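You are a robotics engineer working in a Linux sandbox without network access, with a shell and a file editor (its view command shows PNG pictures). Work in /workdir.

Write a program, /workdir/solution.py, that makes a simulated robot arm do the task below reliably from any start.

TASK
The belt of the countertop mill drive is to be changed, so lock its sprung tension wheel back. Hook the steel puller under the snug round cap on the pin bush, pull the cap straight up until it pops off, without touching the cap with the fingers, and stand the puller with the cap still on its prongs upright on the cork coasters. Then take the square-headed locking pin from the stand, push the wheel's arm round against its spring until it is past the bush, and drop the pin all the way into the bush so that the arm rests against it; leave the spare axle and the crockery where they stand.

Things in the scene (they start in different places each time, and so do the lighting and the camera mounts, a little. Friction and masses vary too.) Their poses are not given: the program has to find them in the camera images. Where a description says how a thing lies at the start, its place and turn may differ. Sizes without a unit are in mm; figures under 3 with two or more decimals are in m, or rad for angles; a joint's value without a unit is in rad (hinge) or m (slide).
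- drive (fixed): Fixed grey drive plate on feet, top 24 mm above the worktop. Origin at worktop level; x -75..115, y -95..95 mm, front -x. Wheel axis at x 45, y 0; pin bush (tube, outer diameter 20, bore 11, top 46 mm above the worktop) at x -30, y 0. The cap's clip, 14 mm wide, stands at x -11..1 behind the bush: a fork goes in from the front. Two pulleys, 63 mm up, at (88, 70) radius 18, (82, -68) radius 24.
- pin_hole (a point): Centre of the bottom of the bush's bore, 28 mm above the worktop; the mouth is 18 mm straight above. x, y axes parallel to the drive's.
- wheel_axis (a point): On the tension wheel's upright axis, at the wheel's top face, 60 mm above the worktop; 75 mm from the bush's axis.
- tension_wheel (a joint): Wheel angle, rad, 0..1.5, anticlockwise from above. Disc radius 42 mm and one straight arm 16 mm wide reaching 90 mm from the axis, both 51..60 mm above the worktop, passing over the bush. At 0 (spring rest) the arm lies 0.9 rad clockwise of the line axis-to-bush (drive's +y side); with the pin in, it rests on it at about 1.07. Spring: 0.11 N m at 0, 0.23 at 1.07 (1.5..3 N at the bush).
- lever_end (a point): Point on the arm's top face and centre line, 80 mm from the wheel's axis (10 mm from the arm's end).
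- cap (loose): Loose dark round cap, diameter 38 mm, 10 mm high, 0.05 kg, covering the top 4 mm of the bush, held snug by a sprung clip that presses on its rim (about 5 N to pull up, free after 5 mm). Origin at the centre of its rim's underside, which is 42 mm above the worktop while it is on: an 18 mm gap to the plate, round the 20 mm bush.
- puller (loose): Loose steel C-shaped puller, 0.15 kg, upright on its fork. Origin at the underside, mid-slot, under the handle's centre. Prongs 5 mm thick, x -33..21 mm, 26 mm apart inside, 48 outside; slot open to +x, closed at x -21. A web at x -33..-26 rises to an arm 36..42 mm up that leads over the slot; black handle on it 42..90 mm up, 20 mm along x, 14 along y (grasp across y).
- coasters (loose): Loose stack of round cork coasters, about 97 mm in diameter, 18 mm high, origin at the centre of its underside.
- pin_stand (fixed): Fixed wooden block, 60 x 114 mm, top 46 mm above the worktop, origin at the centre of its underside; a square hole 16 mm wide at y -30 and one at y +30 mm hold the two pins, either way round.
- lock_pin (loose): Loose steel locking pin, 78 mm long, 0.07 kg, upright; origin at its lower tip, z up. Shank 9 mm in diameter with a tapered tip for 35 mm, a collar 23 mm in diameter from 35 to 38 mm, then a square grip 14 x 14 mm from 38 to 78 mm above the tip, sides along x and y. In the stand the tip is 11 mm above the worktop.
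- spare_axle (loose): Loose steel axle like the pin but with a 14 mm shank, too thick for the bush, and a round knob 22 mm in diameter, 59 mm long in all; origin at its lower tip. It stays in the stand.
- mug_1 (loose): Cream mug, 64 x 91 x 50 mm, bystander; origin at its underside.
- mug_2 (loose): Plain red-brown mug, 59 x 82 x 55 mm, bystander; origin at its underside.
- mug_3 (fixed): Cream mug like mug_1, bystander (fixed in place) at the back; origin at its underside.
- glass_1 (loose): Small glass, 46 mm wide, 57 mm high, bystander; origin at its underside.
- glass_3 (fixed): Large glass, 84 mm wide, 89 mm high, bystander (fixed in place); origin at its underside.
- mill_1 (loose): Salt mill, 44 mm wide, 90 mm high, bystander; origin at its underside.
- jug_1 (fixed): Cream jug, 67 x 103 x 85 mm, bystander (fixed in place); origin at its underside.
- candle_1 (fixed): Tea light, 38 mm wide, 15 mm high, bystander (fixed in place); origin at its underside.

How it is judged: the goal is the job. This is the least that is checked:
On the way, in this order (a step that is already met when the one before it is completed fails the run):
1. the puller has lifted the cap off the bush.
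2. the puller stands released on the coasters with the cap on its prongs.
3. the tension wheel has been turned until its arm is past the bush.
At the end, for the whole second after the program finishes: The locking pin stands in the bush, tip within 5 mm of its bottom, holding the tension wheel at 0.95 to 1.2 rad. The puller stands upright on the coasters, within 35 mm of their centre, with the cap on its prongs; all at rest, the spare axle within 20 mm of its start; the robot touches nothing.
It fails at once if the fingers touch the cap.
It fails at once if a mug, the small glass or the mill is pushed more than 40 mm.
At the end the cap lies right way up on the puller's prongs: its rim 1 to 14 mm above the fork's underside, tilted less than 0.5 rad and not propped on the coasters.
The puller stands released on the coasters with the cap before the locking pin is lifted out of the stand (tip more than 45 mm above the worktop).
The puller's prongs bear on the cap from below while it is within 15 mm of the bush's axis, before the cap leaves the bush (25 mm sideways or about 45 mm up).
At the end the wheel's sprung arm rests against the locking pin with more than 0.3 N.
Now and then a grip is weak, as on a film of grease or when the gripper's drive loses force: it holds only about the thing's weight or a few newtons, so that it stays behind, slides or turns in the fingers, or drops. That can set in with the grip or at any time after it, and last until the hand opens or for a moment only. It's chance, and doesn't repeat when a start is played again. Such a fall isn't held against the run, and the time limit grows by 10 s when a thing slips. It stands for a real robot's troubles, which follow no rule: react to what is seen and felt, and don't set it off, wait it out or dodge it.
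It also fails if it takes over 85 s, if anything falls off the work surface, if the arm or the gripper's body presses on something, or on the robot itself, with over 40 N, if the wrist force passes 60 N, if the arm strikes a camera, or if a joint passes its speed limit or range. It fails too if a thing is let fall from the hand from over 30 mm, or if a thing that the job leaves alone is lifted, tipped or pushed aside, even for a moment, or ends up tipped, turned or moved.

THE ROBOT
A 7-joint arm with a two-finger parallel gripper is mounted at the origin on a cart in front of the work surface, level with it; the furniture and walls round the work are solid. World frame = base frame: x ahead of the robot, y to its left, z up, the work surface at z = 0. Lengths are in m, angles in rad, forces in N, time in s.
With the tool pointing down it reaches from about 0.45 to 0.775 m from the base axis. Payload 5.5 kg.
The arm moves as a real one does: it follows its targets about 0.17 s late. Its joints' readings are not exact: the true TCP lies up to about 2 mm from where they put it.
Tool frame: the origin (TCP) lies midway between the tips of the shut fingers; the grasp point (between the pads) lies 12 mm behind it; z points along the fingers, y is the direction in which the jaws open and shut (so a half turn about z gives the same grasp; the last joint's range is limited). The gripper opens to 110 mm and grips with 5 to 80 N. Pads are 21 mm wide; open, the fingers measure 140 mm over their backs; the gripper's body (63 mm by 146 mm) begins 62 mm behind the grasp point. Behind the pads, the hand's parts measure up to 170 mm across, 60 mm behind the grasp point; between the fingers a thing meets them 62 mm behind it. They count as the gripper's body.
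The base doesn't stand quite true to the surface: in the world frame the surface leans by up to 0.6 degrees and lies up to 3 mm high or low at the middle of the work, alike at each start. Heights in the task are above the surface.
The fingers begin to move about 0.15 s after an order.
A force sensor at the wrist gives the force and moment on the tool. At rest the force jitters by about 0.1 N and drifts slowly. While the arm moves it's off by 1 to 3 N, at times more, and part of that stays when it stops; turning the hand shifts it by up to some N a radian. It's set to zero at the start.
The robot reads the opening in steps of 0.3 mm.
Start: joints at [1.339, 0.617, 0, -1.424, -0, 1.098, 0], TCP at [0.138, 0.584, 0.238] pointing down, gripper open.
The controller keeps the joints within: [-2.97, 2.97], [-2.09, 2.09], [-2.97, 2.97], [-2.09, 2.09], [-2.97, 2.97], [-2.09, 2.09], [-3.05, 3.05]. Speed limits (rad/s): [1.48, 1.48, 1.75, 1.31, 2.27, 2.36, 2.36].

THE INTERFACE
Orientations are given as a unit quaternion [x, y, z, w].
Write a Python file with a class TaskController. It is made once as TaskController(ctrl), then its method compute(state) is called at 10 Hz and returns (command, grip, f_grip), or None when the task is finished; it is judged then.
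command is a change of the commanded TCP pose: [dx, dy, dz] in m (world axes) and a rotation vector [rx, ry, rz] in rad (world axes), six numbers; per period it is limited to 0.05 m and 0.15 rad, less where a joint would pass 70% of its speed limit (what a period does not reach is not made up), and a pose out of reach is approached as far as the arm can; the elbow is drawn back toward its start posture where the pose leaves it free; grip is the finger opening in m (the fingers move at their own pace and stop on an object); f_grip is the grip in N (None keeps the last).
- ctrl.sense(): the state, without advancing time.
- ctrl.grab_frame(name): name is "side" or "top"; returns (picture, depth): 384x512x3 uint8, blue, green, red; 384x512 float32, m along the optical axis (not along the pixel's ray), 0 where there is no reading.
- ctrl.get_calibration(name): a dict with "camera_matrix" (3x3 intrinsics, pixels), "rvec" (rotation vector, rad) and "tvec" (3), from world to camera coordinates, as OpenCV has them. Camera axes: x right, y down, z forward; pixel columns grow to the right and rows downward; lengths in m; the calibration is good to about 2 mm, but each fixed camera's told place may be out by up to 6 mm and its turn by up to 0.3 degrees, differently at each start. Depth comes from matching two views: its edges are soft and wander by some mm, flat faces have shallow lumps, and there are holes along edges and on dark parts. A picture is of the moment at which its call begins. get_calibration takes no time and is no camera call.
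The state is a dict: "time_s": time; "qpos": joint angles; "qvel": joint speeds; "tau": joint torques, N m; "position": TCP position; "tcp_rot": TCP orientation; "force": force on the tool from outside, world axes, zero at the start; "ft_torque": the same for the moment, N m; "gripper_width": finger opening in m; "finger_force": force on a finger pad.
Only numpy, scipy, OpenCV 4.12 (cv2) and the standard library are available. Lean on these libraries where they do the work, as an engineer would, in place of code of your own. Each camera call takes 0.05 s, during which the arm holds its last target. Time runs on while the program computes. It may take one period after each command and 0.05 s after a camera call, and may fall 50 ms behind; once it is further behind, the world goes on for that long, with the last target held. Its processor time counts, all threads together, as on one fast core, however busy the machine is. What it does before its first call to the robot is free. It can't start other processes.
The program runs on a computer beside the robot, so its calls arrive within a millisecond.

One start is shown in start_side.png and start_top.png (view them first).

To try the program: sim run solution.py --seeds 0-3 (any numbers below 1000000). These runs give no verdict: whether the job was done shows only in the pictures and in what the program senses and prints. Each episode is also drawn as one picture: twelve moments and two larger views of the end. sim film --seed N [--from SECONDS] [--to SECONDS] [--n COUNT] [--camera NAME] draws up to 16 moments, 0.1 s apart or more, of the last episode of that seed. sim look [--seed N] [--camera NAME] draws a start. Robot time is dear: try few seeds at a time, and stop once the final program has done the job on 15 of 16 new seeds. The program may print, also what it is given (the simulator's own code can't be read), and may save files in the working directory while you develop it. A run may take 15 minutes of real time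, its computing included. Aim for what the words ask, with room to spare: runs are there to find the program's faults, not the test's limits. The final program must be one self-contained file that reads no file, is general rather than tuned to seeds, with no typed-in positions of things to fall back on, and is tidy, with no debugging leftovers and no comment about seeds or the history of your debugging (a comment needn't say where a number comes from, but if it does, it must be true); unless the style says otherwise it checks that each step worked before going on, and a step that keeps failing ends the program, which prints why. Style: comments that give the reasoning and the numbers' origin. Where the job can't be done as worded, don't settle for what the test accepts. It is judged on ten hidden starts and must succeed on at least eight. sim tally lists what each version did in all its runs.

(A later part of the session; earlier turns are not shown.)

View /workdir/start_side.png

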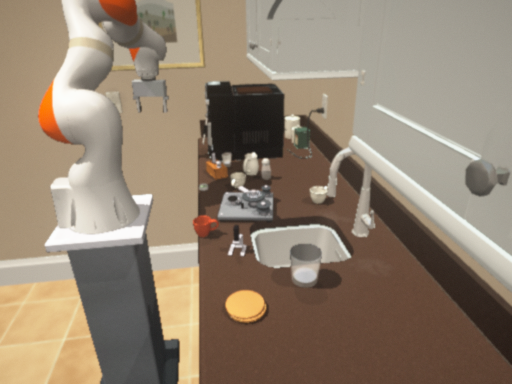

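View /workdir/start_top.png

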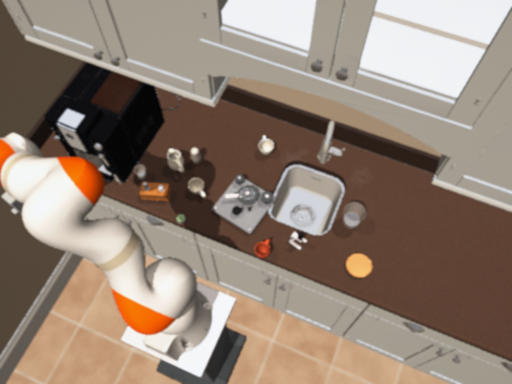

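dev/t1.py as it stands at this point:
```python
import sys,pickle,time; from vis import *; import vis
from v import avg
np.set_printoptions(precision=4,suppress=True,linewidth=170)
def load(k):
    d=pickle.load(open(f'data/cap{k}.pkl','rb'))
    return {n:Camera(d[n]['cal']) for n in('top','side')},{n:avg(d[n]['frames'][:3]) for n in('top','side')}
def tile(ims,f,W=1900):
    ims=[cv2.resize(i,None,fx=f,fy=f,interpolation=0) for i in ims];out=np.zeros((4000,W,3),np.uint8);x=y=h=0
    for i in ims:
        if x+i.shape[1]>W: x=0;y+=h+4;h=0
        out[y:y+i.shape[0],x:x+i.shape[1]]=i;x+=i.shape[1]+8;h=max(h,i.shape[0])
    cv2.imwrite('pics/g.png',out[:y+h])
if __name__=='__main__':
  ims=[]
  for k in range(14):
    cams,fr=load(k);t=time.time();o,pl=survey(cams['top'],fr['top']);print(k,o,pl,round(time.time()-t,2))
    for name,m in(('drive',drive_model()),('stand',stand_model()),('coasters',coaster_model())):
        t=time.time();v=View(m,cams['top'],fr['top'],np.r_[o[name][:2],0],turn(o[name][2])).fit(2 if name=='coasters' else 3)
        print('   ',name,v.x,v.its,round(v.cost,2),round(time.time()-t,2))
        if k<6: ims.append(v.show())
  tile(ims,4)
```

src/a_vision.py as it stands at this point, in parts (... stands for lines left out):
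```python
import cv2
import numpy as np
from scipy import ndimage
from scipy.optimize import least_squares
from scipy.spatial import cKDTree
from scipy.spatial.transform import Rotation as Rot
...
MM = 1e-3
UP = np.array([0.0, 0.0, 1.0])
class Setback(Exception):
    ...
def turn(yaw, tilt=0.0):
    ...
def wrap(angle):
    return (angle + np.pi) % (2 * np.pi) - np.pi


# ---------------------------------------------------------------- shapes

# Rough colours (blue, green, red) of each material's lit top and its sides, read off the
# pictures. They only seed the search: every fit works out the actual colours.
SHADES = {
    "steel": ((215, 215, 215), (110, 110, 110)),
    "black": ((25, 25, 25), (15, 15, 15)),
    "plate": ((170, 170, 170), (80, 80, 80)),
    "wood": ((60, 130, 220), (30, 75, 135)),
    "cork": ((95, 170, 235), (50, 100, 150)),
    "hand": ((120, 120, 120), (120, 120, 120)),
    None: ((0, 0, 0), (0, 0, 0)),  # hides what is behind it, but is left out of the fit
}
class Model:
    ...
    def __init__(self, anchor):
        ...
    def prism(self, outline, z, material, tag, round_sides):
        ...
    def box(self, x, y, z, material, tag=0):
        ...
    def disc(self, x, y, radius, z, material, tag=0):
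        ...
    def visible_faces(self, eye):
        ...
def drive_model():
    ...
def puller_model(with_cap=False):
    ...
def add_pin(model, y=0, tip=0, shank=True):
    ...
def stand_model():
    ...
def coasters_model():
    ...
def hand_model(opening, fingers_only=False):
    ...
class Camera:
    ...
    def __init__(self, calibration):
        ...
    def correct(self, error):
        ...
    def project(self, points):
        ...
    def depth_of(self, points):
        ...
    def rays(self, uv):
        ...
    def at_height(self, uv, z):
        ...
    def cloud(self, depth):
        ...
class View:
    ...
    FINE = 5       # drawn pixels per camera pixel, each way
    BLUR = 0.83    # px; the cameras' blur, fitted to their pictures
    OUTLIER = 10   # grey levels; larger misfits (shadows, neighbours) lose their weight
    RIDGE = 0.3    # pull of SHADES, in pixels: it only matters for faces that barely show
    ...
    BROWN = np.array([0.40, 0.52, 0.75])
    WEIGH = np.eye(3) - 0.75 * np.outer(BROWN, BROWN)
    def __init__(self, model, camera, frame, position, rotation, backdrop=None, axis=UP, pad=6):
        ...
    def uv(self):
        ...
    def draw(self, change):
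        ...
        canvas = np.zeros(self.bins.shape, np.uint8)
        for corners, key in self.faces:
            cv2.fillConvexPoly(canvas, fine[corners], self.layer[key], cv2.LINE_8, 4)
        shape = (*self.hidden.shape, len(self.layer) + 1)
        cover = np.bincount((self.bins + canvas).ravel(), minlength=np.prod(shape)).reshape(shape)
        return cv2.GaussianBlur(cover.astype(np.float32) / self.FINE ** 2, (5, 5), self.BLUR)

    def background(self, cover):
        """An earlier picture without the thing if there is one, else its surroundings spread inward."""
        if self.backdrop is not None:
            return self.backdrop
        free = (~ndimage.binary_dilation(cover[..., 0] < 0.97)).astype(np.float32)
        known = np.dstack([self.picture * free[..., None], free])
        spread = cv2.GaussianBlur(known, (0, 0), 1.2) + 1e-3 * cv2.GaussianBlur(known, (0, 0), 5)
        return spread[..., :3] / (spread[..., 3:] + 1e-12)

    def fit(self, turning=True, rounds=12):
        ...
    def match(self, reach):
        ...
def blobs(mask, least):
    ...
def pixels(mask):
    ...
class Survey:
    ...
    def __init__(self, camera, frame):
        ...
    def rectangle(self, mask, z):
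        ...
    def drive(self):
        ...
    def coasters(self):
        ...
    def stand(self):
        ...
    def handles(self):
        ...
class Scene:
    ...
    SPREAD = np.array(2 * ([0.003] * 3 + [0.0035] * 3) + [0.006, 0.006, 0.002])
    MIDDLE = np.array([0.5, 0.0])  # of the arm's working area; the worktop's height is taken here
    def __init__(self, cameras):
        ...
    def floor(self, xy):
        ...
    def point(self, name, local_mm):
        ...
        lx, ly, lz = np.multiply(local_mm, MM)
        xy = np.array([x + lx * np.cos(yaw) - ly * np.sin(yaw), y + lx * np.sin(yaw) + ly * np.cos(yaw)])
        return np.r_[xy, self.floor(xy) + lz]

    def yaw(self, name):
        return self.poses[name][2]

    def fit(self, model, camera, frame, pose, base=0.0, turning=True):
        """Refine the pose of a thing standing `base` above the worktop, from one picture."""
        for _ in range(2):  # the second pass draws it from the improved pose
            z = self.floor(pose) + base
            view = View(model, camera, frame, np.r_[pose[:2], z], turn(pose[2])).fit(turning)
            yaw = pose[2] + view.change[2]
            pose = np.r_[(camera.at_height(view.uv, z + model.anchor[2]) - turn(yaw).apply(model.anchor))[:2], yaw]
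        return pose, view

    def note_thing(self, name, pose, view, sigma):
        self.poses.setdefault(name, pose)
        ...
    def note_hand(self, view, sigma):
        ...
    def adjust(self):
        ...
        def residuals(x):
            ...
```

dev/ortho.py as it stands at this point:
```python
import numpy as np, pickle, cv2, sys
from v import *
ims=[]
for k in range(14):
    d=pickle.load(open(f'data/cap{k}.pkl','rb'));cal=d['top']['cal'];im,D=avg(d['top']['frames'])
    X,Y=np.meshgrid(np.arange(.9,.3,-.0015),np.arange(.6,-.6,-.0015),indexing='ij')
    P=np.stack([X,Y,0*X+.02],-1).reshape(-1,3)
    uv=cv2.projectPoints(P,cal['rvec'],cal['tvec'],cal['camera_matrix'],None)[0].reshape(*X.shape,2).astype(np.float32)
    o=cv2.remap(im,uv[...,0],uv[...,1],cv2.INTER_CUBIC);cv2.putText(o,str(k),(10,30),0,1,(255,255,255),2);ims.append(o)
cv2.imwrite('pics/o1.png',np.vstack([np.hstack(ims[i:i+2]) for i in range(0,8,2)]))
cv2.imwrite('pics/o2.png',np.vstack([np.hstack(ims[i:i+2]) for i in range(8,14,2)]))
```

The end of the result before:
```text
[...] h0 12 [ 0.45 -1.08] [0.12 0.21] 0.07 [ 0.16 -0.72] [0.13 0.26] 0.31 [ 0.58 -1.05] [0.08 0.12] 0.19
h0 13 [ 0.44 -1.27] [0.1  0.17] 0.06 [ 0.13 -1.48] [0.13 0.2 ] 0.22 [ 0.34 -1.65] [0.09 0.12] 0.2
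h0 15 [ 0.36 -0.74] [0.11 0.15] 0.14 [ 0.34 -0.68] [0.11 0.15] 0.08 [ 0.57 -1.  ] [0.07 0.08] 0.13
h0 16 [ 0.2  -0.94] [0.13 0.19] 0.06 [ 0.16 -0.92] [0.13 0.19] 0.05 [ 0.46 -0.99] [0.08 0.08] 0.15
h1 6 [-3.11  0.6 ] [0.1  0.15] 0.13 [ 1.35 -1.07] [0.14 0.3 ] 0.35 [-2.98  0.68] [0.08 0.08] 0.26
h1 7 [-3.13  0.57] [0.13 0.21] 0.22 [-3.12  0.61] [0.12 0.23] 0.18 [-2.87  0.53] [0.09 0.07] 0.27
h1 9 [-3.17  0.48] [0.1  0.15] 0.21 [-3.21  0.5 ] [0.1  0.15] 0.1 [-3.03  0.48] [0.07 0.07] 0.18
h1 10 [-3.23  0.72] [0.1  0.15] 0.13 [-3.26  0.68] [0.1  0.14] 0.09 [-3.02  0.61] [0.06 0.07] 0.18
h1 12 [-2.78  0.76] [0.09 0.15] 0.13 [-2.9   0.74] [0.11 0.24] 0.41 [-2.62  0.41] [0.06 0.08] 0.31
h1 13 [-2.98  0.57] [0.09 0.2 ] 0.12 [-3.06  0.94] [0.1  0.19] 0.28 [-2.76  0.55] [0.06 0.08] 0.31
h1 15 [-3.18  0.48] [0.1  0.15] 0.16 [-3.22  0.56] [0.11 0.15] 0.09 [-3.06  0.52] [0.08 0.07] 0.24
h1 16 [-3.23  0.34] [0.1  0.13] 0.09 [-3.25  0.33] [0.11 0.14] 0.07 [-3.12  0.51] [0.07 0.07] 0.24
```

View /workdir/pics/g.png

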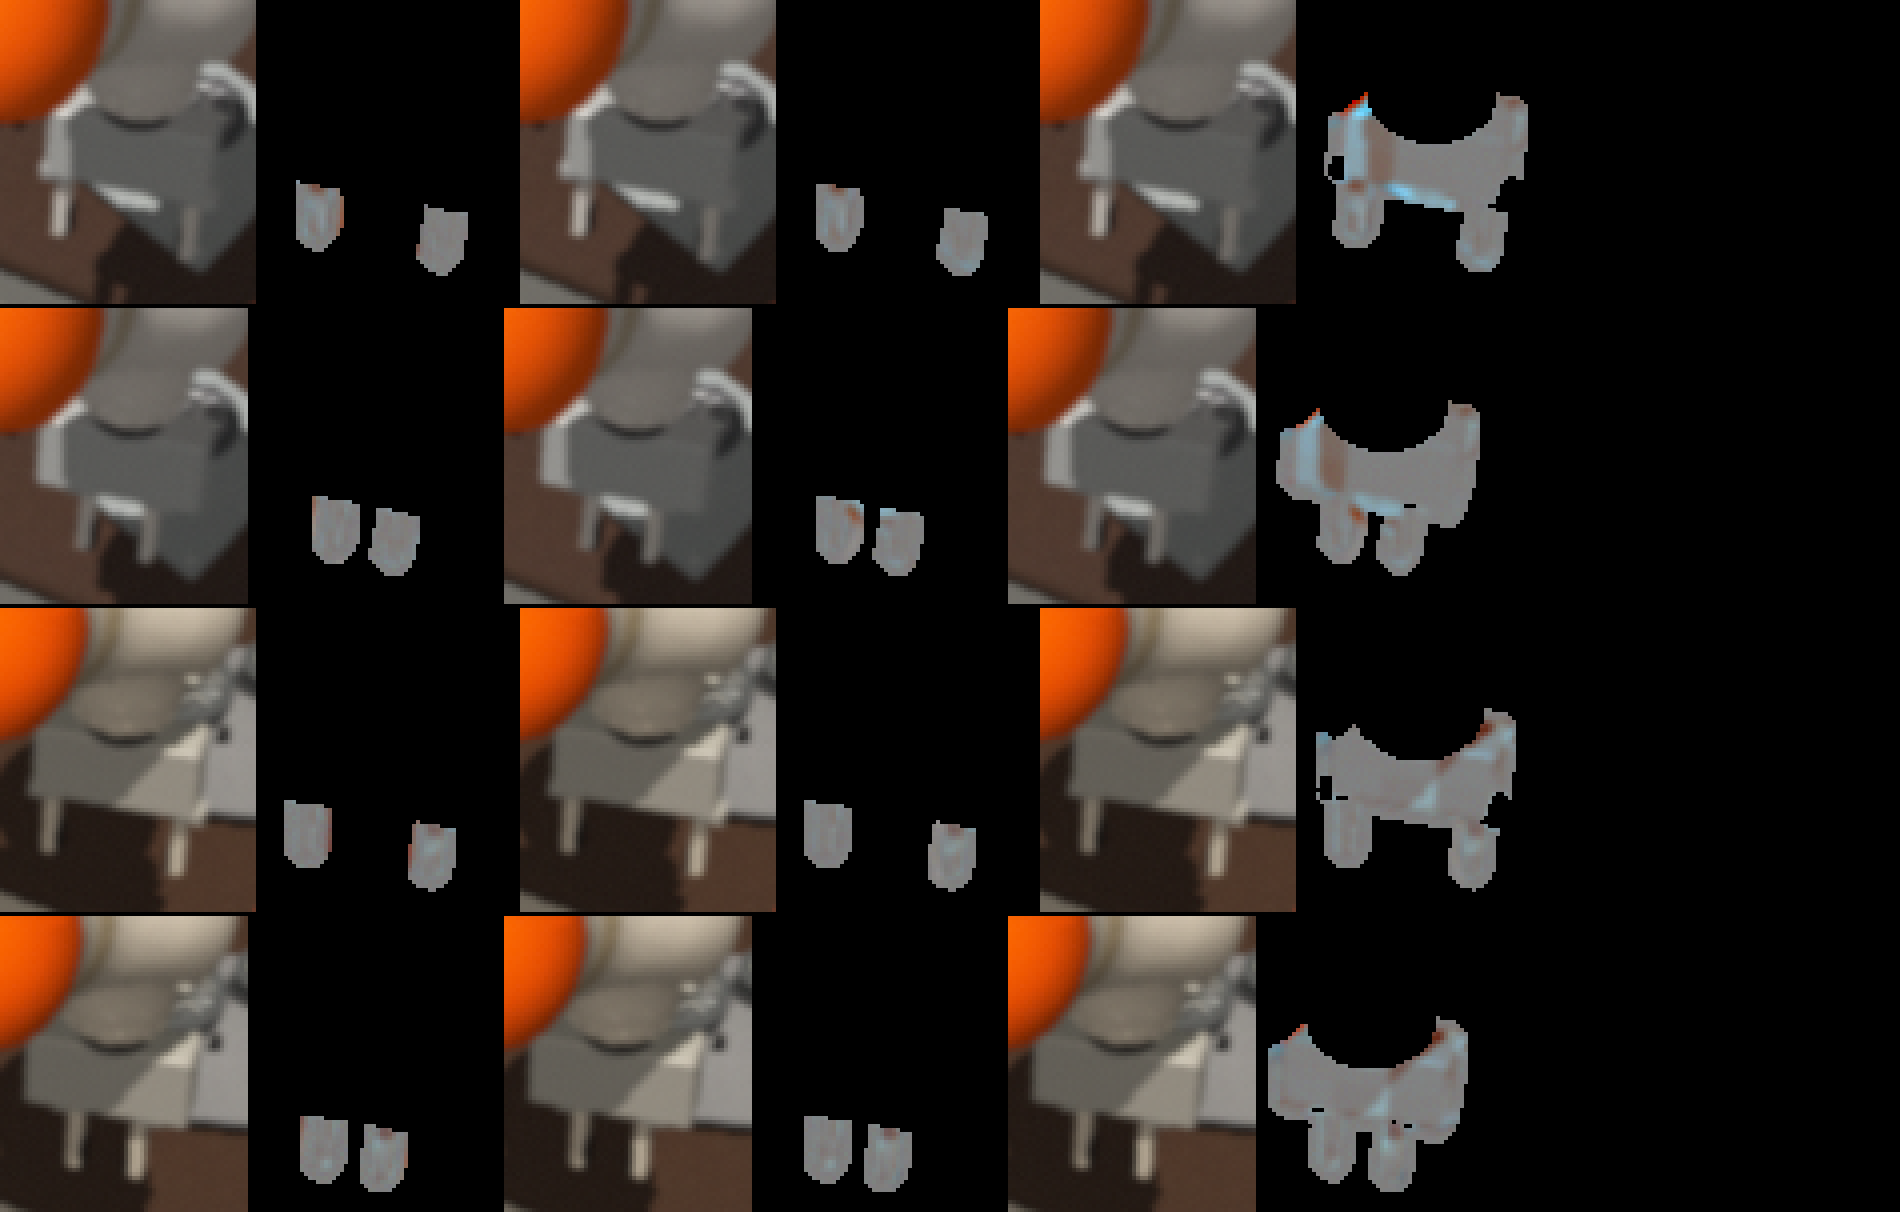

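```bash
cd /workdir; python3 - <<'E'
s=open('src/a_vision.py').read()
s=s.replace("None: ((0, 0, 0), (0, 0, 0)),","None: ((100, 100, 100), (100, 100, 100)),")
s=s.replace("    def background(self, cover):",'''    def hide(self, model, position, rotation):
        """Leave out the pixels that another thing covers."""
        uv = self.camera.project(position + rotation.apply(model.points)) - self.low
        covered = self.hidden.astype(np.uint8)
        for face in model.faces:
            cv2.fillConvexPoly(covered, np.round(uv[face[0]]).astype(np.int32), 1)
        self.hidden = covered > 0
        return self

    def background(self, cover):''')
s=s.replace('''base=0.0, turning=True):
        """Refine the pose of a thing standing `base` above the worktop, from one picture."""
        for _ in range(2):  # the second pass draws it from the improved pose
            z = self.floor(pose) + base
            view = View(model, camera, frame, np.r_[pose[:2], z], turn(pose[2])).fit(turning)
''','''base=0.0, turning=True, reach=0):
        """Refine the pose of a thing standing `base` above the worktop, from one picture."""
        for search in (reach, 0):  # the second pass draws it from the improved pose
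            z = self.floor(pose) + base
            view = View(model, camera, frame, np.r_[pose[:2], z], turn(pose[2]), pad=5 + search)
            if search:
                view.match(search)
            view.fit(turning)
''')
open('src/a_vision.py','w').write(s)
E
cat > src/b_arm.py <<'E'


# ---------------------------------------------------------------- motion

PERIOD = 0.1
FLIP = Rot.from_euler("y", np.pi)  # between the tool frame and hand_model's
WRIST = 0.284                      # TCP to the wrist's centre, from the start posture
WRIST_NEAREST = 0.422              # the elbow's limit keeps the wrist 0.412 from the base axis


def wrist_xy(pose):
    return pose[:2] + WRIST * np.sin(pose[4]) * np.array([np.cos(pose[3]), np.sin(pose[3])])


def bearing(point):
    return np.arctan2(point[1], point[0])


def raised(pose, dz):
    return pose + [0, 0, dz, 0, 0]


class Arm:
    """Moves the hand. Motions are generators that yield one command a period.

    A pose is x, y, z of the TCP, the hand's heading (the jaws close across it) and its tilt (the
    wrist leans toward the heading). The last joint is near zero when the heading points away
    from the base, and headings are not wrapped, so that it never crosses its limit.
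    """

    def __init__(self, state):
        self.state = state
        self.rotation = Rot.from_quat(state["tcp_rot"]) * FLIP
        self.pose = np.r_[state["position"], self.rotation.as_euler("ZYX")[:2]]
        self.opening = state["gripper_width"]
        self.grip_force = 20.0
        self.holding = None

    @property
    def force(self):
        return self.state["force"]

    def step(self, pose):
        rotation = turn(*pose[3:])
        command = np.r_[pose[:3] - self.pose[:3], (rotation * self.rotation.inv()).as_rotvec()]
        self.pose, self.rotation = np.array(pose), rotation
        yield command
        if self.holding and self.state["gripper_width"] < 0.010:  # both grips are 14 mm wide
            name, self.holding = self.holding, None
            raise Setback(f"the {name} has slipped out of the fingers")

    def wait(self, seconds):
        for _ in range(round(seconds / PERIOD)):
            yield from self.step(self.pose)

    def plan(self, waypoints, speed, ease):
        """One pose a period along straight lines, kept within reach and the joints' speeds."""
        corners = np.vstack([self.pose, *waypoints])
        path = np.vstack([np.linspace(a, b, 20, endpoint=False) for a, b in zip(corners, corners[1:])] + [corners[-1]])
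        for pose in path[1:]:
            wrist = wrist_xy(pose)
            pose[:2] += wrist * max(0, WRIST_NEAREST / np.hypot(*wrist) - 1)
        wrists = np.array([wrist_xy(pose) for pose in path])
        swing = np.diff(np.arctan2(wrists[:, 1], wrists[:, 0]))
        change = np.diff(path, axis=0)
        # Rates a little under the controller's caps (70 % of the joint limits, 0.15 rad a
        # period), since what it cuts from a command is lost.
        times = np.max([np.linalg.norm(change[:, :3], axis=1) / speed, abs(swing) / 0.8,
                        abs(np.diff(np.hypot(*wrists.T))) / 0.22, abs(change[:, 2]) / 0.22,
                        abs(change[:, 3]) / 1.35, abs(change[:, 3] - swing) / 1.35, abs(change[:, 4]) / 0.7], 0)
        clock = np.r_[0, np.cumsum(times + 1e-6)]
        ticks = np.linspace(0, clock[-1], int(clock[-1] / PERIOD) + 2)
        path = np.stack([np.interp(ticks, clock, column) for column in path.T], 1)
        # A moving average over `ease` periods rounds the corners and softens start and stop.
        path = np.pad(path, ((ease - 1, ease - 1), (0, 0)), "edge")
        return np.lib.stride_tricks.sliding_window_view(path, ease, axis=0).mean(-1)[1:]

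    def move(self, *waypoints, speed=0.4, ease=4, limit=12.0):
        """Follow the waypoints; a change of force above `limit` means that something is in the way."""
        before, trail = self.force, [self.pose] * 4
        for pose in self.plan(waypoints, speed, ease):
            yield from self.step(pose)
            trail.append(pose)
            if np.linalg.norm(self.force - before) > limit:
                yield from self.step(trail[-4])  # the arm is two periods behind its target
                yield from self.wait(0.3)
                raise Setback("something is in the hand's way")

    def settle(self):
        """Wait until the hand has arrived, and make up anything the controller has cut off."""
        for _ in range(3):
            yield from self.wait(0.2)
            for _ in range(8):
                last = self.state["position"]
                yield from self.step(self.pose)
                if np.linalg.norm(self.state["position"] - last) < 0.4 * MM:
                    break
            actual = Rot.from_quat(self.state["tcp_rot"]) * FLIP
            if (np.linalg.norm(self.state["position"] - self.pose[:3]) < 0.6 * MM
                    and (actual * self.rotation.inv()).magnitude() < 0.01):
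                return
            goal = self.pose
            yaw, tilt, _ = actual.as_euler("ZYX")
            self.pose, self.rotation = np.r_[self.state["position"], goal[3] + wrap(yaw - goal[3]), tilt], actual
            yield from self.move(goal, ease=2)
        raise Setback("the arm does not reach its target")

    def steady_force(self, periods=2):
        readings = [self.force]
        for _ in range(periods):
            yield from self.step(self.pose)
            readings.append(self.force)
        return np.mean(readings, 0)

    def jaws(self, opening, force):
        self.opening, self.grip_force = opening, force
        yield from self.wait(0.3)
        for _ in range(10):
            last = self.state["gripper_width"]
            yield from self.step(self.pose)
            if abs(self.state["gripper_width"] - last) < 0.5 * MM:
                break
E
cat > src/c_task.py <<'E'


# ---------------------------------------------------------------- the job

BUSH = np.array([-30.0, 0.0, 0.0])   # mm, in the drive's frame
AXIS = np.array([45.0, 0.0, 0.0])
CLEAR = 0.115          # above the tallest things on the worktop (90 mm), with a margin
OPEN = 0.040           # 13 mm either side of the 14 mm grips
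FIRM, GENTLE = 50.0, 12.0  # N


class TaskController:
    def __init__(self, ctrl):
        self.ctrl = ctrl
        self.arm = Arm(ctrl.sense())
        self.top, self.side = Camera(ctrl.get_calibration("top")), Camera(ctrl.get_calibration("side"))
        self.scene = Scene((self.top, self.side))
        self.program = self.job()

    def compute(self, state):
        self.arm.state = state
        try:
            return next(self.program), self.arm.opening, self.arm.grip_force
        except StopIteration:
            self.say("done")
        except Setback as setback:
            self.say(f"giving up: {setback}")
        return None

    def say(self, text):
        print(f"{self.arm.state['time_s']:5.1f} s  {text}")

    def job(self):
        self.look_around()
        yield from self.calibrate()
        yield from self.take_puller()
        yield from self.pull_cap()
        yield from self.park_puller()
        yield from self.take_pin()
        yield from self.lock_wheel()

    # ------------------------------------------------------------ looking

    def grab(self, name, count=1):
        """The mean of a few frames; the top camera's depth jitters by 5 mm from one to the next."""
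        pictures, depths = map(np.array, zip(*(self.ctrl.grab_frame(name) for _ in range(count))))
        return pictures.mean(0), depths.sum(0) / np.maximum((depths > 0).sum(0), 1)

    def find_puller(self, survey, model, base=0.0):
        best, pose = -1, None
        for handle in survey.handles():
            z = self.scene.floor(self.top.at_height(handle, 0)) + base
            xy = self.top.at_height(handle, z + 0.072)[:2]
            for yaw in np.linspace(-np.pi, np.pi, 24, endpoint=False):
                view = View(model, self.top, survey.frame, np.r_[xy, z], turn(yaw), pad=5)
                score = view.match(3)
                if score > best:
                    anchor = self.top.at_height(view.uv, z + model.anchor[2])
                    best, pose = score, np.r_[(anchor - turn(yaw).apply(model.anchor))[:2], yaw]
        self.say(f"puller score {best:.2f}")
        if best < 0.5:
            raise Setback("no upright puller is to be seen")
        return pose

    def look_around(self):
        scene = self.scene
        top, side = self.grab("top", 3), self.grab("side")
        self.backdrop = side[0]
        survey = Survey(self.top, top)
        models = dict(drive=drive_model(), stand=stand_model(), puller=puller_model(), coasters=coasters_model())
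        rough = dict(drive=survey.drive(), stand=survey.stand(), coasters=survey.coasters(),
                     puller=self.find_puller(survey, models["puller"]))
        sigma = dict(drive=0.08, stand=0.15, puller=0.2, coasters=0.4)
        for name, model in models.items():
            turns = (0, np.pi) if name == "stand" else (0,)
            fits = [scene.fit(model, self.top, top, rough[name] + [0, 0, t], turning=name != "coasters") for t in turns]
            scene.note_thing(name, *min(fits, key=lambda fit: fit[1].cost), sigma[name])
        for name, model in models.items():
            try:
                fit = scene.fit(model, self.side, side, scene.poses[name], turning=name != "coasters",
                                reach=6 if name == "drive" else 3)
            except Setback:
                continue
            scene.note_thing(name, *fit, 1.5 * sigma[name])
            if name == "drive":
                scene.adjust()
        scene.adjust()
        points = self.side.cloud(side[1])
        smooth = ndimage.maximum_filter(side[1], 3) - ndimage.minimum_filter(side[1], 3) < 0.04
        self.tall = cKDTree(points[smooth & (side[1] > 0) & (points[..., 0] > 0.33) & (points[..., 2] > CLEAR)][::2])

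    def snapshot(self, name):
        state = self.ctrl.sense()
        return self.grab(name), state["position"], Rot.from_quat(state["tcp_rot"]) * FLIP, state["gripper_width"]

    def sight_hand(self):
        frame, position, rotation, opening = self.snapshot("side")
        view = View(hand_model(opening), self.side, frame, position, rotation, self.backdrop).fit(turning=False)
        self.scene.note_hand(view, 0.2)

    def calibrate(self):
        arm = self.arm
        arm.opening = 0.10
        inside = np.array([0.21, 0.42, 0.22, 1.1, 0])
        show = np.array([0.35, -0.03, 0.14, 0.2, 0.5])
        for pose in arm.plan([inside, show], 0.4, 4):
            yield from arm.step(pose)
            if arm.state["position"][1] < 0.25 and (not self.scene.hand_seen or self.scene.hand_seen[-1][1][1] - arm.state["position"][1] > 0.12):
                self.sight_hand()
        yield from arm.wait(0.3)
        self.sight_hand()
        self.scene.adjust()
        wide = self.snapshot("top")
        yield from arm.jaws(OPEN, GENTLE)
        narrow = self.snapshot("top")
        for (frame, position, rotation, opening), other in ((wide, narrow), (narrow, wide)):
            view = View(hand_model(opening, True), self.top, frame, position, rotation, other[0][0])
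            self.scene.note_hand(view.fit(turning=False), 0.1)
        self.scene.adjust()

    def check_hold(self, model):
        frame, position, rotation, opening = self.snapshot("side")
        yaw = self.arm.pose[3]
        view = View(model, self.side, frame, position + turn(yaw).apply(self.offset), turn(yaw), self.backdrop,
                    axis=turn(yaw).apply([0, 1, 0]), pad=8)
        view.hide(hand_model(opening), position, rotation).fit()
        self.say(f"hold {view.change.round(2)} {view.doubt.round(2)} {view.cost:.2f}")

    # ------------------------------------------------------------ handling

    def room(self, pose):
        """Distance from the hand and wrist (as balls) to the tall things round the work."""
        centres = np.array([(0, -50, 110), (0, 50, 110), (0, 0, 190), (0, 0, 284)]) * MM
        distances = self.tall.query(pose[:3] + turn(*pose[3:]).apply(centres), distance_upper_bound=0.2)[0]
        return np.min(distances - [0.035, 0.035, 0.055, 0.075])

    def tilt_for(self, point):
        return np.arcsin(max(0, WRIST_NEAREST + 0.004 - np.hypot(*point[:2])) / (WRIST - 0.012) / 0.9)

    def grasp_pose(self, origin, height, yaw, tilt):
        self.offset = np.array([0.012 * np.sin(tilt), 0, 0.012 * np.cos(tilt) - height])
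        self.tilt = tilt
        return self.pose_for(origin, yaw)

    def pose_for(self, origin, yaw):
        return np.r_[origin - turn(yaw).apply(self.offset), yaw, self.tilt]

    def travel(self, goal, height, **pace):
        arm = self.arm
        start, end = arm.pose.copy(), goal.copy()
        start[2], end[2] = max(height, start[2]), max(height, end[2])
        yield from arm.move(start, end, goal, **pace)

    def grasp(self, name, pose):
        arm = self.arm
        yield from arm.move(pose, speed=0.12, ease=3, limit=6)
        yield from arm.settle()
        self.bare = yield from arm.steady_force()
        yield from arm.jaws(0, GENTLE)
        self.say(f"grip {arm.state['gripper_width']:.4f} {(arm.force - self.bare).round(1)} {arm.state['finger_force']:.1f}")
        arm.grip_force = FIRM
        yield from arm.wait(0.3)
        if not 0.012 < arm.state["gripper_width"] < 0.0158:
            raise Setback(f"the jaws have not closed squarely on the {name}")
        arm.holding = name

    def let_go(self):
        self.arm.holding = None
        yield from self.arm.jaws(OPEN, GENTLE)

    def take_puller(self):
        arm, scene = self.arm, self.scene
        tilt = self.tilt_for(scene.point("drive", BUSH - [43, 0, 0]))

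        def aim():
            origin = scene.point("puller", (0, 0, 0))
            yaw = bearing(origin) + np.clip(wrap(scene.yaw("puller") - bearing(origin)), -3.1, 3.1)
            return self.grasp_pose(origin, 0.060, yaw, tilt)

        yield from self.travel(raised(aim(), 0.065), CLEAR + 0.02)
        yield from arm.settle()
        self.sight_hand()
        scene.adjust()
        yield from arm.move(raised(aim(), 0.06), ease=1)
        yield from self.grasp("puller", aim())
        yield from arm.move(raised(arm.pose, 0.015), speed=0.06, ease=2)
        yield from arm.wait(0.3)
        weight = yield from arm.steady_force()
        self.say(f"weight {(weight - self.bare).round(2)}")
        self.check_hold(puller_model())

    def pull_cap(self):
        arm, scene = self.arm, self.scene

        def at(x, z, y=0):
            return self.pose_for(scene.point("drive", BUSH + [x, y, z]), scene.yaw("drive"))

        yield from self.travel(at(-43, 70), CLEAR - self.offset[2])
        yield from arm.settle()
        self.check_hold(puller_model())
        self.sight_hand()
        scene.adjust()
        yield from arm.move(at(-43, 30.5), speed=0.08, ease=3, limit=5)
        yield from arm.settle()
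        self.say("in")
        yield from arm.move(at(0, 30.5), speed=0.035, ease=2, limit=4)
        yield from arm.settle()
        before = yield from arm.steady_force()
        peak = 0
        self.say("pull")
        for pose in arm.plan([at(0, 49)], 0.012, 1):
            yield from arm.step(pose)
            peak = max(peak, before[2] - arm.force[2])
        yield from arm.move(at(0, 75), speed=0.05, ease=2)
        yield from arm.wait(0.3)
        after = yield from arm.steady_force()
        self.say(f"peak {peak:.1f} {(after - before).round(2)}")
        self.check_hold(puller_model(True))

    def set_down(self, depth):
        arm = self.arm
        arm.grip_force = GENTLE
        yield from arm.wait(0.3)
        before = yield from arm.steady_force()
        for pose in arm.plan([raised(arm.pose, -depth)], 0.006, 1):
            yield from arm.step(pose)
            if arm.force[2] - before[2] > 1.5:
                yield from arm.step(np.r_[arm.state["position"], arm.pose[3:]])
                return
        raise Setback("no support was felt")

    def park_puller(self):
        arm, scene = self.arm, self.scene
        centre = scene.point("coasters", (0, 0, 18))
        options = [self.pose_for(centre + turn(yaw).apply([0.005, 0, 0]), yaw) for yaw in np.arange(-1.6, 1.7, 0.2)]
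        pose = max(options, key=lambda p: min(self.room(p), 0.03) - 0.003 * abs(p[3] - arm.pose[3])
                   + min(0, np.hypot(*wrist_xy(p)) - WRIST_NEAREST))
        self.say(f"room {self.room(pose):.3f}")
        yield from self.travel(raised(pose, 0.005), CLEAR - self.offset[2], speed=0.25, ease=6)
        yield from self.set_down(0.012)
        self.say(f"down {(arm.pose[2] - pose[2]) / MM:.1f}")
        yield from self.let_go()

    def take_pin(self):
        arm, scene = self.arm, self.scene
        tilt = self.tilt_for(scene.point("drive", BUSH))

        def aim(quarter):
            tip = scene.point("stand", (0, 30, 11))
            return self.grasp_pose(tip, 0.056, wrap(scene.yaw("stand") + quarter * np.pi / 2), tilt)

        quarter = max(range(4), key=lambda q: min(self.room(aim(q)), 0.015) - 0.003 * abs(aim(q)[3]))
        self.say(f"room {self.room(aim(quarter)):.3f}")
        yield from self.travel(raised(aim(quarter), 0.06), CLEAR + 0.02)
        yield from arm.settle()
        self.sight_hand()
        scene.adjust()
        yield from arm.move(raised(aim(quarter), 0.055), ease=1)
        yield from self.grasp("pin", aim(quarter))
        yield from arm.move(raised(arm.pose, 0.015), speed=0.06, ease=2)
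        yield from arm.wait(0.3)
        weight = yield from arm.steady_force()
        self.say(f"weight {(weight - self.bare).round(2)}")
        yield from arm.move(raised(arm.pose, 0.06), speed=0.15, ease=2)
        self.check_hold(add_pin(Model((0, 0, 56))))

    def lock_wheel(self):
        arm, scene = self.arm, self.scene

        def at(angle, z):
            tip = scene.point("drive", AXIS + [-75 * np.cos(angle), 75 * np.sin(angle), z])
            return self.pose_for(tip, scene.yaw("drive") - 0.6 * angle)

        yield from self.travel(at(1.25, 75), CLEAR - self.offset[2])
        yield from arm.settle()
        self.check_hold(add_pin(Model((0, 0, 56))))
        self.sight_hand()
        scene.adjust()
        yield from arm.move(at(1.25, 51), speed=0.08, ease=2, limit=5)
        yield from arm.wait(0.3)
        free = yield from arm.steady_force()
        self.say("sweep")
        yield from arm.move(*[at(a, 51) for a in np.linspace(1.2, -0.04, 12)], at(0, 51), speed=0.05, ease=3, limit=8)
        yield from arm.settle()
        arm.grip_force = 20
        before = yield from arm.steady_force()
        self.say(f"spring {turn(-scene.yaw('drive')).apply(before - free).round(2)}")
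        bottom = at(0, 28)[2]
        while arm.pose[2] > bottom - 0.003:
            push = arm.force - before
            if push[2] > 4:
                yield from arm.step(np.r_[arm.state["position"], arm.pose[3:]])
                break
            size = np.linalg.norm(push[:2])
            give = push[:2] / size * min(0.08 * MM * max(0, size - 1), 0.3 * MM)
            yield from arm.step(arm.pose + np.r_[give, -0.8 * MM, 0, 0])
        self.say(f"depth {(arm.pose[2] - bottom) / MM:.1f} lateral {turn(-scene.yaw('drive')).apply((arm.pose - at(0, 28))[:3] / MM).round(1)}")
        yield from self.let_go()
        yield from arm.move(raised(arm.pose, 0.09))
        yield from arm.wait(0.3)
E
cat > dev/build.sh <<'E'
cd /workdir
cat src/0_head.py src/a_vision.py src/b_arm.py src/c_task.py > solution.py
cat solution.py dev/rec.py > dev/run.py
E
echo '"""x"""' > src/0_head.py
cat > dev/rec.py <<'E'


import pickle, os, time
_Base = TaskController
_views = []
_fit = View.fit
def _logfit(self, *a, **k):
    _fit(self, *a, **k)
    res = self.picture * 0; res[self.mask] = 128 + 3 * self.residual
    _views.append((np.clip(np.hstack([self.picture, res]), 0, 255).astype(np.uint8), self.change.copy(), self.cost))
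    return self
View.fit = _logfit
class _Ctrl:
    def __init__(s, c): s.c = c; s.frames = []
    def __getattr__(s, n): return getattr(s.c, n)
    def grab_frame(s, n):
        st = s.c.sense(); f = s.c.grab_frame(n); s.frames.append((n, st, f[0], f[1].astype(np.float32))); return f
class TaskController(_Base):
    def __init__(s, ctrl):
        s.log = []; s.rc = _Ctrl(ctrl); s.lines = []; super().__init__(s.rc)
        s.id = '%05d' % int(abs(ctrl.get_calibration('top')['tvec'][0]) * 1e5)
    def say(s, t): s.lines.append((s.arm.state['time_s'], t)); super().say(t)
    def dump(s):
        sc = s.scene
        print('id', s.id, 'plane', (sc.errors[12:] * 1e3).round(1), 'res', np.round(np.sqrt(np.mean(sc.res[15:] ** 2)), 2), 'max', np.round(abs(sc.res).max(), 1), {k: v.round(3).tolist() for k, v in sc.poses.items()})
        pickle.dump(dict(log=s.log, views=_views, lines=s.lines, res=sc.res, errors=sc.errors, poses=sc.poses, cal={n: s.rc.get_calibration(n) for n in ('top', 'side')}, frames=s.rc.frames[:44]), open(f'/workdir/data/r{s.id}.pkl', 'wb'))
    def compute(s, st):
        s.log.append((st, s.arm.pose.copy(), s.arm.grip_force))
        try: r = super().compute(st)
        except Exception:
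            s.dump(); raise
        if r is None: s.dump()
        return r
E
sh dev/build.sh
cat > dev/t7.py <<'E'
import sys,pickle,time;sys.path.insert(0,'.');from solution import *
np.set_printoptions(precision=1,suppress=True,linewidth=190)
class C:
    def __init__(s,d): s.d=d;s.i=0
    def sense(s): return s.d['state']
    def get_calibration(s,n): return s.d[n]['cal']
    def grab_frame(s,n): s.i+=1;return s.d[n]['frames'][s.i%6]
for k in range(14):
    c=TaskController(C(pickle.load(open(f'data/cap{k}.pkl','rb'))));t=time.process_time();c.look_around()
    print(k,round(time.process_time()-t,2),c.scene.errors[12:]*1e3,c.scene.res[15:])
E
OPENBLAS_NUM_THREADS=1 python3 dev/t7.py
```

```text
  0.0 s  puller score 0.87
0 0.49 [-4.1  5.1  0. ] [ 0.2  0.2  0.8 -0.2 -0.2  2.2 -0.4  0.  -0.9  0.2  0.   0.  -0.  -0.8 -1.  -0.1  0.4 -1.3  0.4  2.   4.  -0.1 -0.3  0. ]
  0.0 s  puller score 0.92
1 0.48 [-4.5  6.3 -0.7] [ 0.3 -0.  -0.1 -0.2  0.1 -0.5 -0.3 -0.  -1.   0.3 -0.1  0.  -0.2 -0.6  0.1  0.3  0.9  0.8  0.1  0.5  0.6 -0.3 -0.5  0. ]
  0.0 s  puller score 0.93
2 0.51 [-3.6 -3.8 -0.3] [ 0.2  0.2 -0.8 -0.  -0.2 -0.6 -0.2 -0.3 -1.4 -0.4  0.3  0.   0.1 -0.9  1.3 -0.1  0.2  0.5 -0.2  1.4  2.4  0.5  0.5  0. ]
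  0.0 s  puller score 0.84
3 0.49 [-3.2  5.4  0.1] [ 0.2  0.8  0.6 -0.3 -0.5  0.3 -0.2 -0.6 -1.6  0.1 -0.6  0.   0.5 -1.7 -0.7 -0.3  2.7 -0.3 -0.4  0.8  1.2 -0.6  0.2  0. ]
  0.0 s  puller score 0.94
4 0.51 [-2.2  8.2 -0.4] [ 0.   0.2  1.3  0.3 -0.2  2.8 -0.2 -0.3  0.6 -0.3  0.1  0.   0.2 -0.3 -2.3 -0.3 -0.2 -1.7 -0.2  0.6 -0.6  0.4  0.9  0. ]
  0.0 s  puller score 0.71
5 0.48 [-10.8   4.2   0.3] [ 0.5  0.2  1.5 -0.5  0.2  0.2 -0.4 -0.7 -0.6 -0.1 -0.3  0.  -0.1 -2.6 -3.4  0.8  3.  -0.4 -0.3  2.1  0.6 -0.2  0.3  0. ]
  0.0 s  puller score 0.90
6 0.45 [-3.2  0.3  0.2] [ 0.3  0.1 -0.9 -0.2 -0.1 -0.6 -0.3 -0.2  2.6 -0.1  0.4  0.  -0.1 -0.8  1.3  0.1  1.1  0.8 -0.   0.6 -1.8  0.3 -0.1  0. ]
  0.0 s  puller score 0.93
7 0.48 [-4.3  2.3 -0.3] [ 0.2  0.1 -0.2  0.  -0.2  0.9 -0.2 -0.2 -0.3 -0.3  0.3  0.   0.  -0.6  0.2 -0.2  0.1 -0.6 -0.   1.   0.3  0.4  0.5  0. ]
  0.0 s  puller score 0.94
8 0.53 [-11.4   3.9  -0.1] [ 0.1  0.5  0.3 -0.2 -0.5 -1.3 -0.2 -0.4  0.4  0.3  0.1  0.   0.4 -1.1 -0.4 -0.4  0.8  1.1 -0.4  2.  -0.7 -0.  -0.4  0. ]
  0.0 s  puller score 0.95
9 0.51 [-1.9  5.   0.3] [ 0.1  0.   1.  -0.  -0.1  1.7 -0.  -0.1  1.4 -0.5  0.3  0.  -0.  -0.3 -1.  -0.1  0.2 -1.5 -0.1  0.  -0.8  0.9  1.6  0. ]
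  0.0 s  puller score 0.89
10 0.55 [-5.6  2.7  0.3] [ 0.5 -0.1  1.  -0.7  0.3 -0.2 -0.4 -0.2  4.2  0.3  0.   0.  -0.4 -1.4 -1.6  1.   2.9  0.3  0.   0.8 -2.7 -0.1 -0.4  0. ]
  0.0 s  puller score 0.84
11 0.57 [2.4 0.6 0.2] [ 0.2 -0.4  1.2  0.1  7.2 33.2 -0.3 -2.3  2.3 -0.3  0.1  0.  -0.5 -0.1 -1.8  2.2 -2.1 -1.7 -1.3  2.9 -1.9  0.5  1.4  0. ]
  0.0 s  puller score 0.91
12 0.6 [-5.1  0.8 -0.2] [ 0.1  0.5  1.3  0.3 -0.5  2.2 -0.4 -0.5  0.7 -0.4 -0.   0.   0.4 -1.  -2.5 -0.5 -0.1 -1.7 -0.2  1.4 -0.6  0.3  2.2  0. ]
  0.0 s  puller score 0.95
13 0.43 [-5.2  1.2  0. ] [ 0.1  0.3  0.2 -0.1 -0.2 -0.1  0.  -0.1  2.2 -0.3 -0.2  0.   0.2 -0.5 -0.3 -0.1  0.3  0.  -0.1  0.  -1.1  0.1  1.7  0. ]
```

```bash
cd /workdir; cat > dev/t8.py <<'E'
import sys,pickle,time;sys.path.insert(0,'dev');import run;from run import *
from t1 import tile
np.set_printoptions(precision=2,suppress=True,linewidth=190)
class C:
    def __init__(s,d): s.d=d;s.i=0
    def sense(s): return s.d['state']
    def get_calibration(s,n): return s.d[n]['cal']
    def grab_frame(s,n): s.i+=1;return s.d[n]['frames'][s.i%6]
for k in sys.argv[1:]:
    c=TaskController(C(pickle.load(open(f'data/cap{k}.pkl','rb'))));c.look_around()
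for v in run._views: print(v[1],round(v[2],2))
tile([v[0] for v in run._views],4)
E
python3 dev/t8.py 11 5
```

View /workdir/pics/g.png

```text
  0.0 s  puller score 0.84
  0.0 s  puller score 0.71
[-0.56 -0.62  0.02] 0.31
[-0.03 -0.02 -0.  ] 0.32
[ 2.06 -2.19  0.11] 1.05
[ 1.25 -0.24 -0.  ] 1.08
[ 1.06 -2.03  0.08] 1.09
[ 1.33 -0.98  0.25] 1.11
[-0.46  0.6  -0.16] 0.41
[-0.03 -0.    0.  ] 0.41
[-0.01 -0.35  0.  ] 0.2
[ 0.01 -0.    0.  ] 0.2
[ 2.51 -0.99  0.01] 0.29
[-0.19  0.09 -0.01] 0.29
[-0.39  0.27  0.2 ] 1.12
[-2.31  1.51  0.16] 1.02
[ 1.03 -0.39  0.03] 0.32
[-0.08  0.05  0.02] 0.32
[-0.46 -1.13  0.  ] 0.23
[-0.   -0.03  0.  ] 0.24
[-0.22 -0.18 -0.02] 0.06
[-0.01 -0.01 -0.  ] 0.06
[-0.1  -0.5   0.01] 0.21
[0. 0. 0.] 0.21
[-0.15 -0.59  0.01] 0.38
[0.01 0.   0.  ] 0.38
[ 0.32 -1.06  0.14] 0.67
[ 0.02  0.02 -0.  ] 0.69
[-0.1  0.   0. ] 0.27
[-0. -0.  0.] 0.27
[-0.57 -0.56  0.01] 0.36
[-0.05  0.05  0.  ] 0.39
[-0.75 -1.43  0.  ] 0.47
[0.01 0.02 0.  ] 0.48
[ 0.64 -1.02 -0.  ] 0.49
[ 0.   -0.07 -0.01] 0.5
[ 1.24 -0.55  0.  ] 0.57
[-0.01 -0.04  0.  ] 0.56
```

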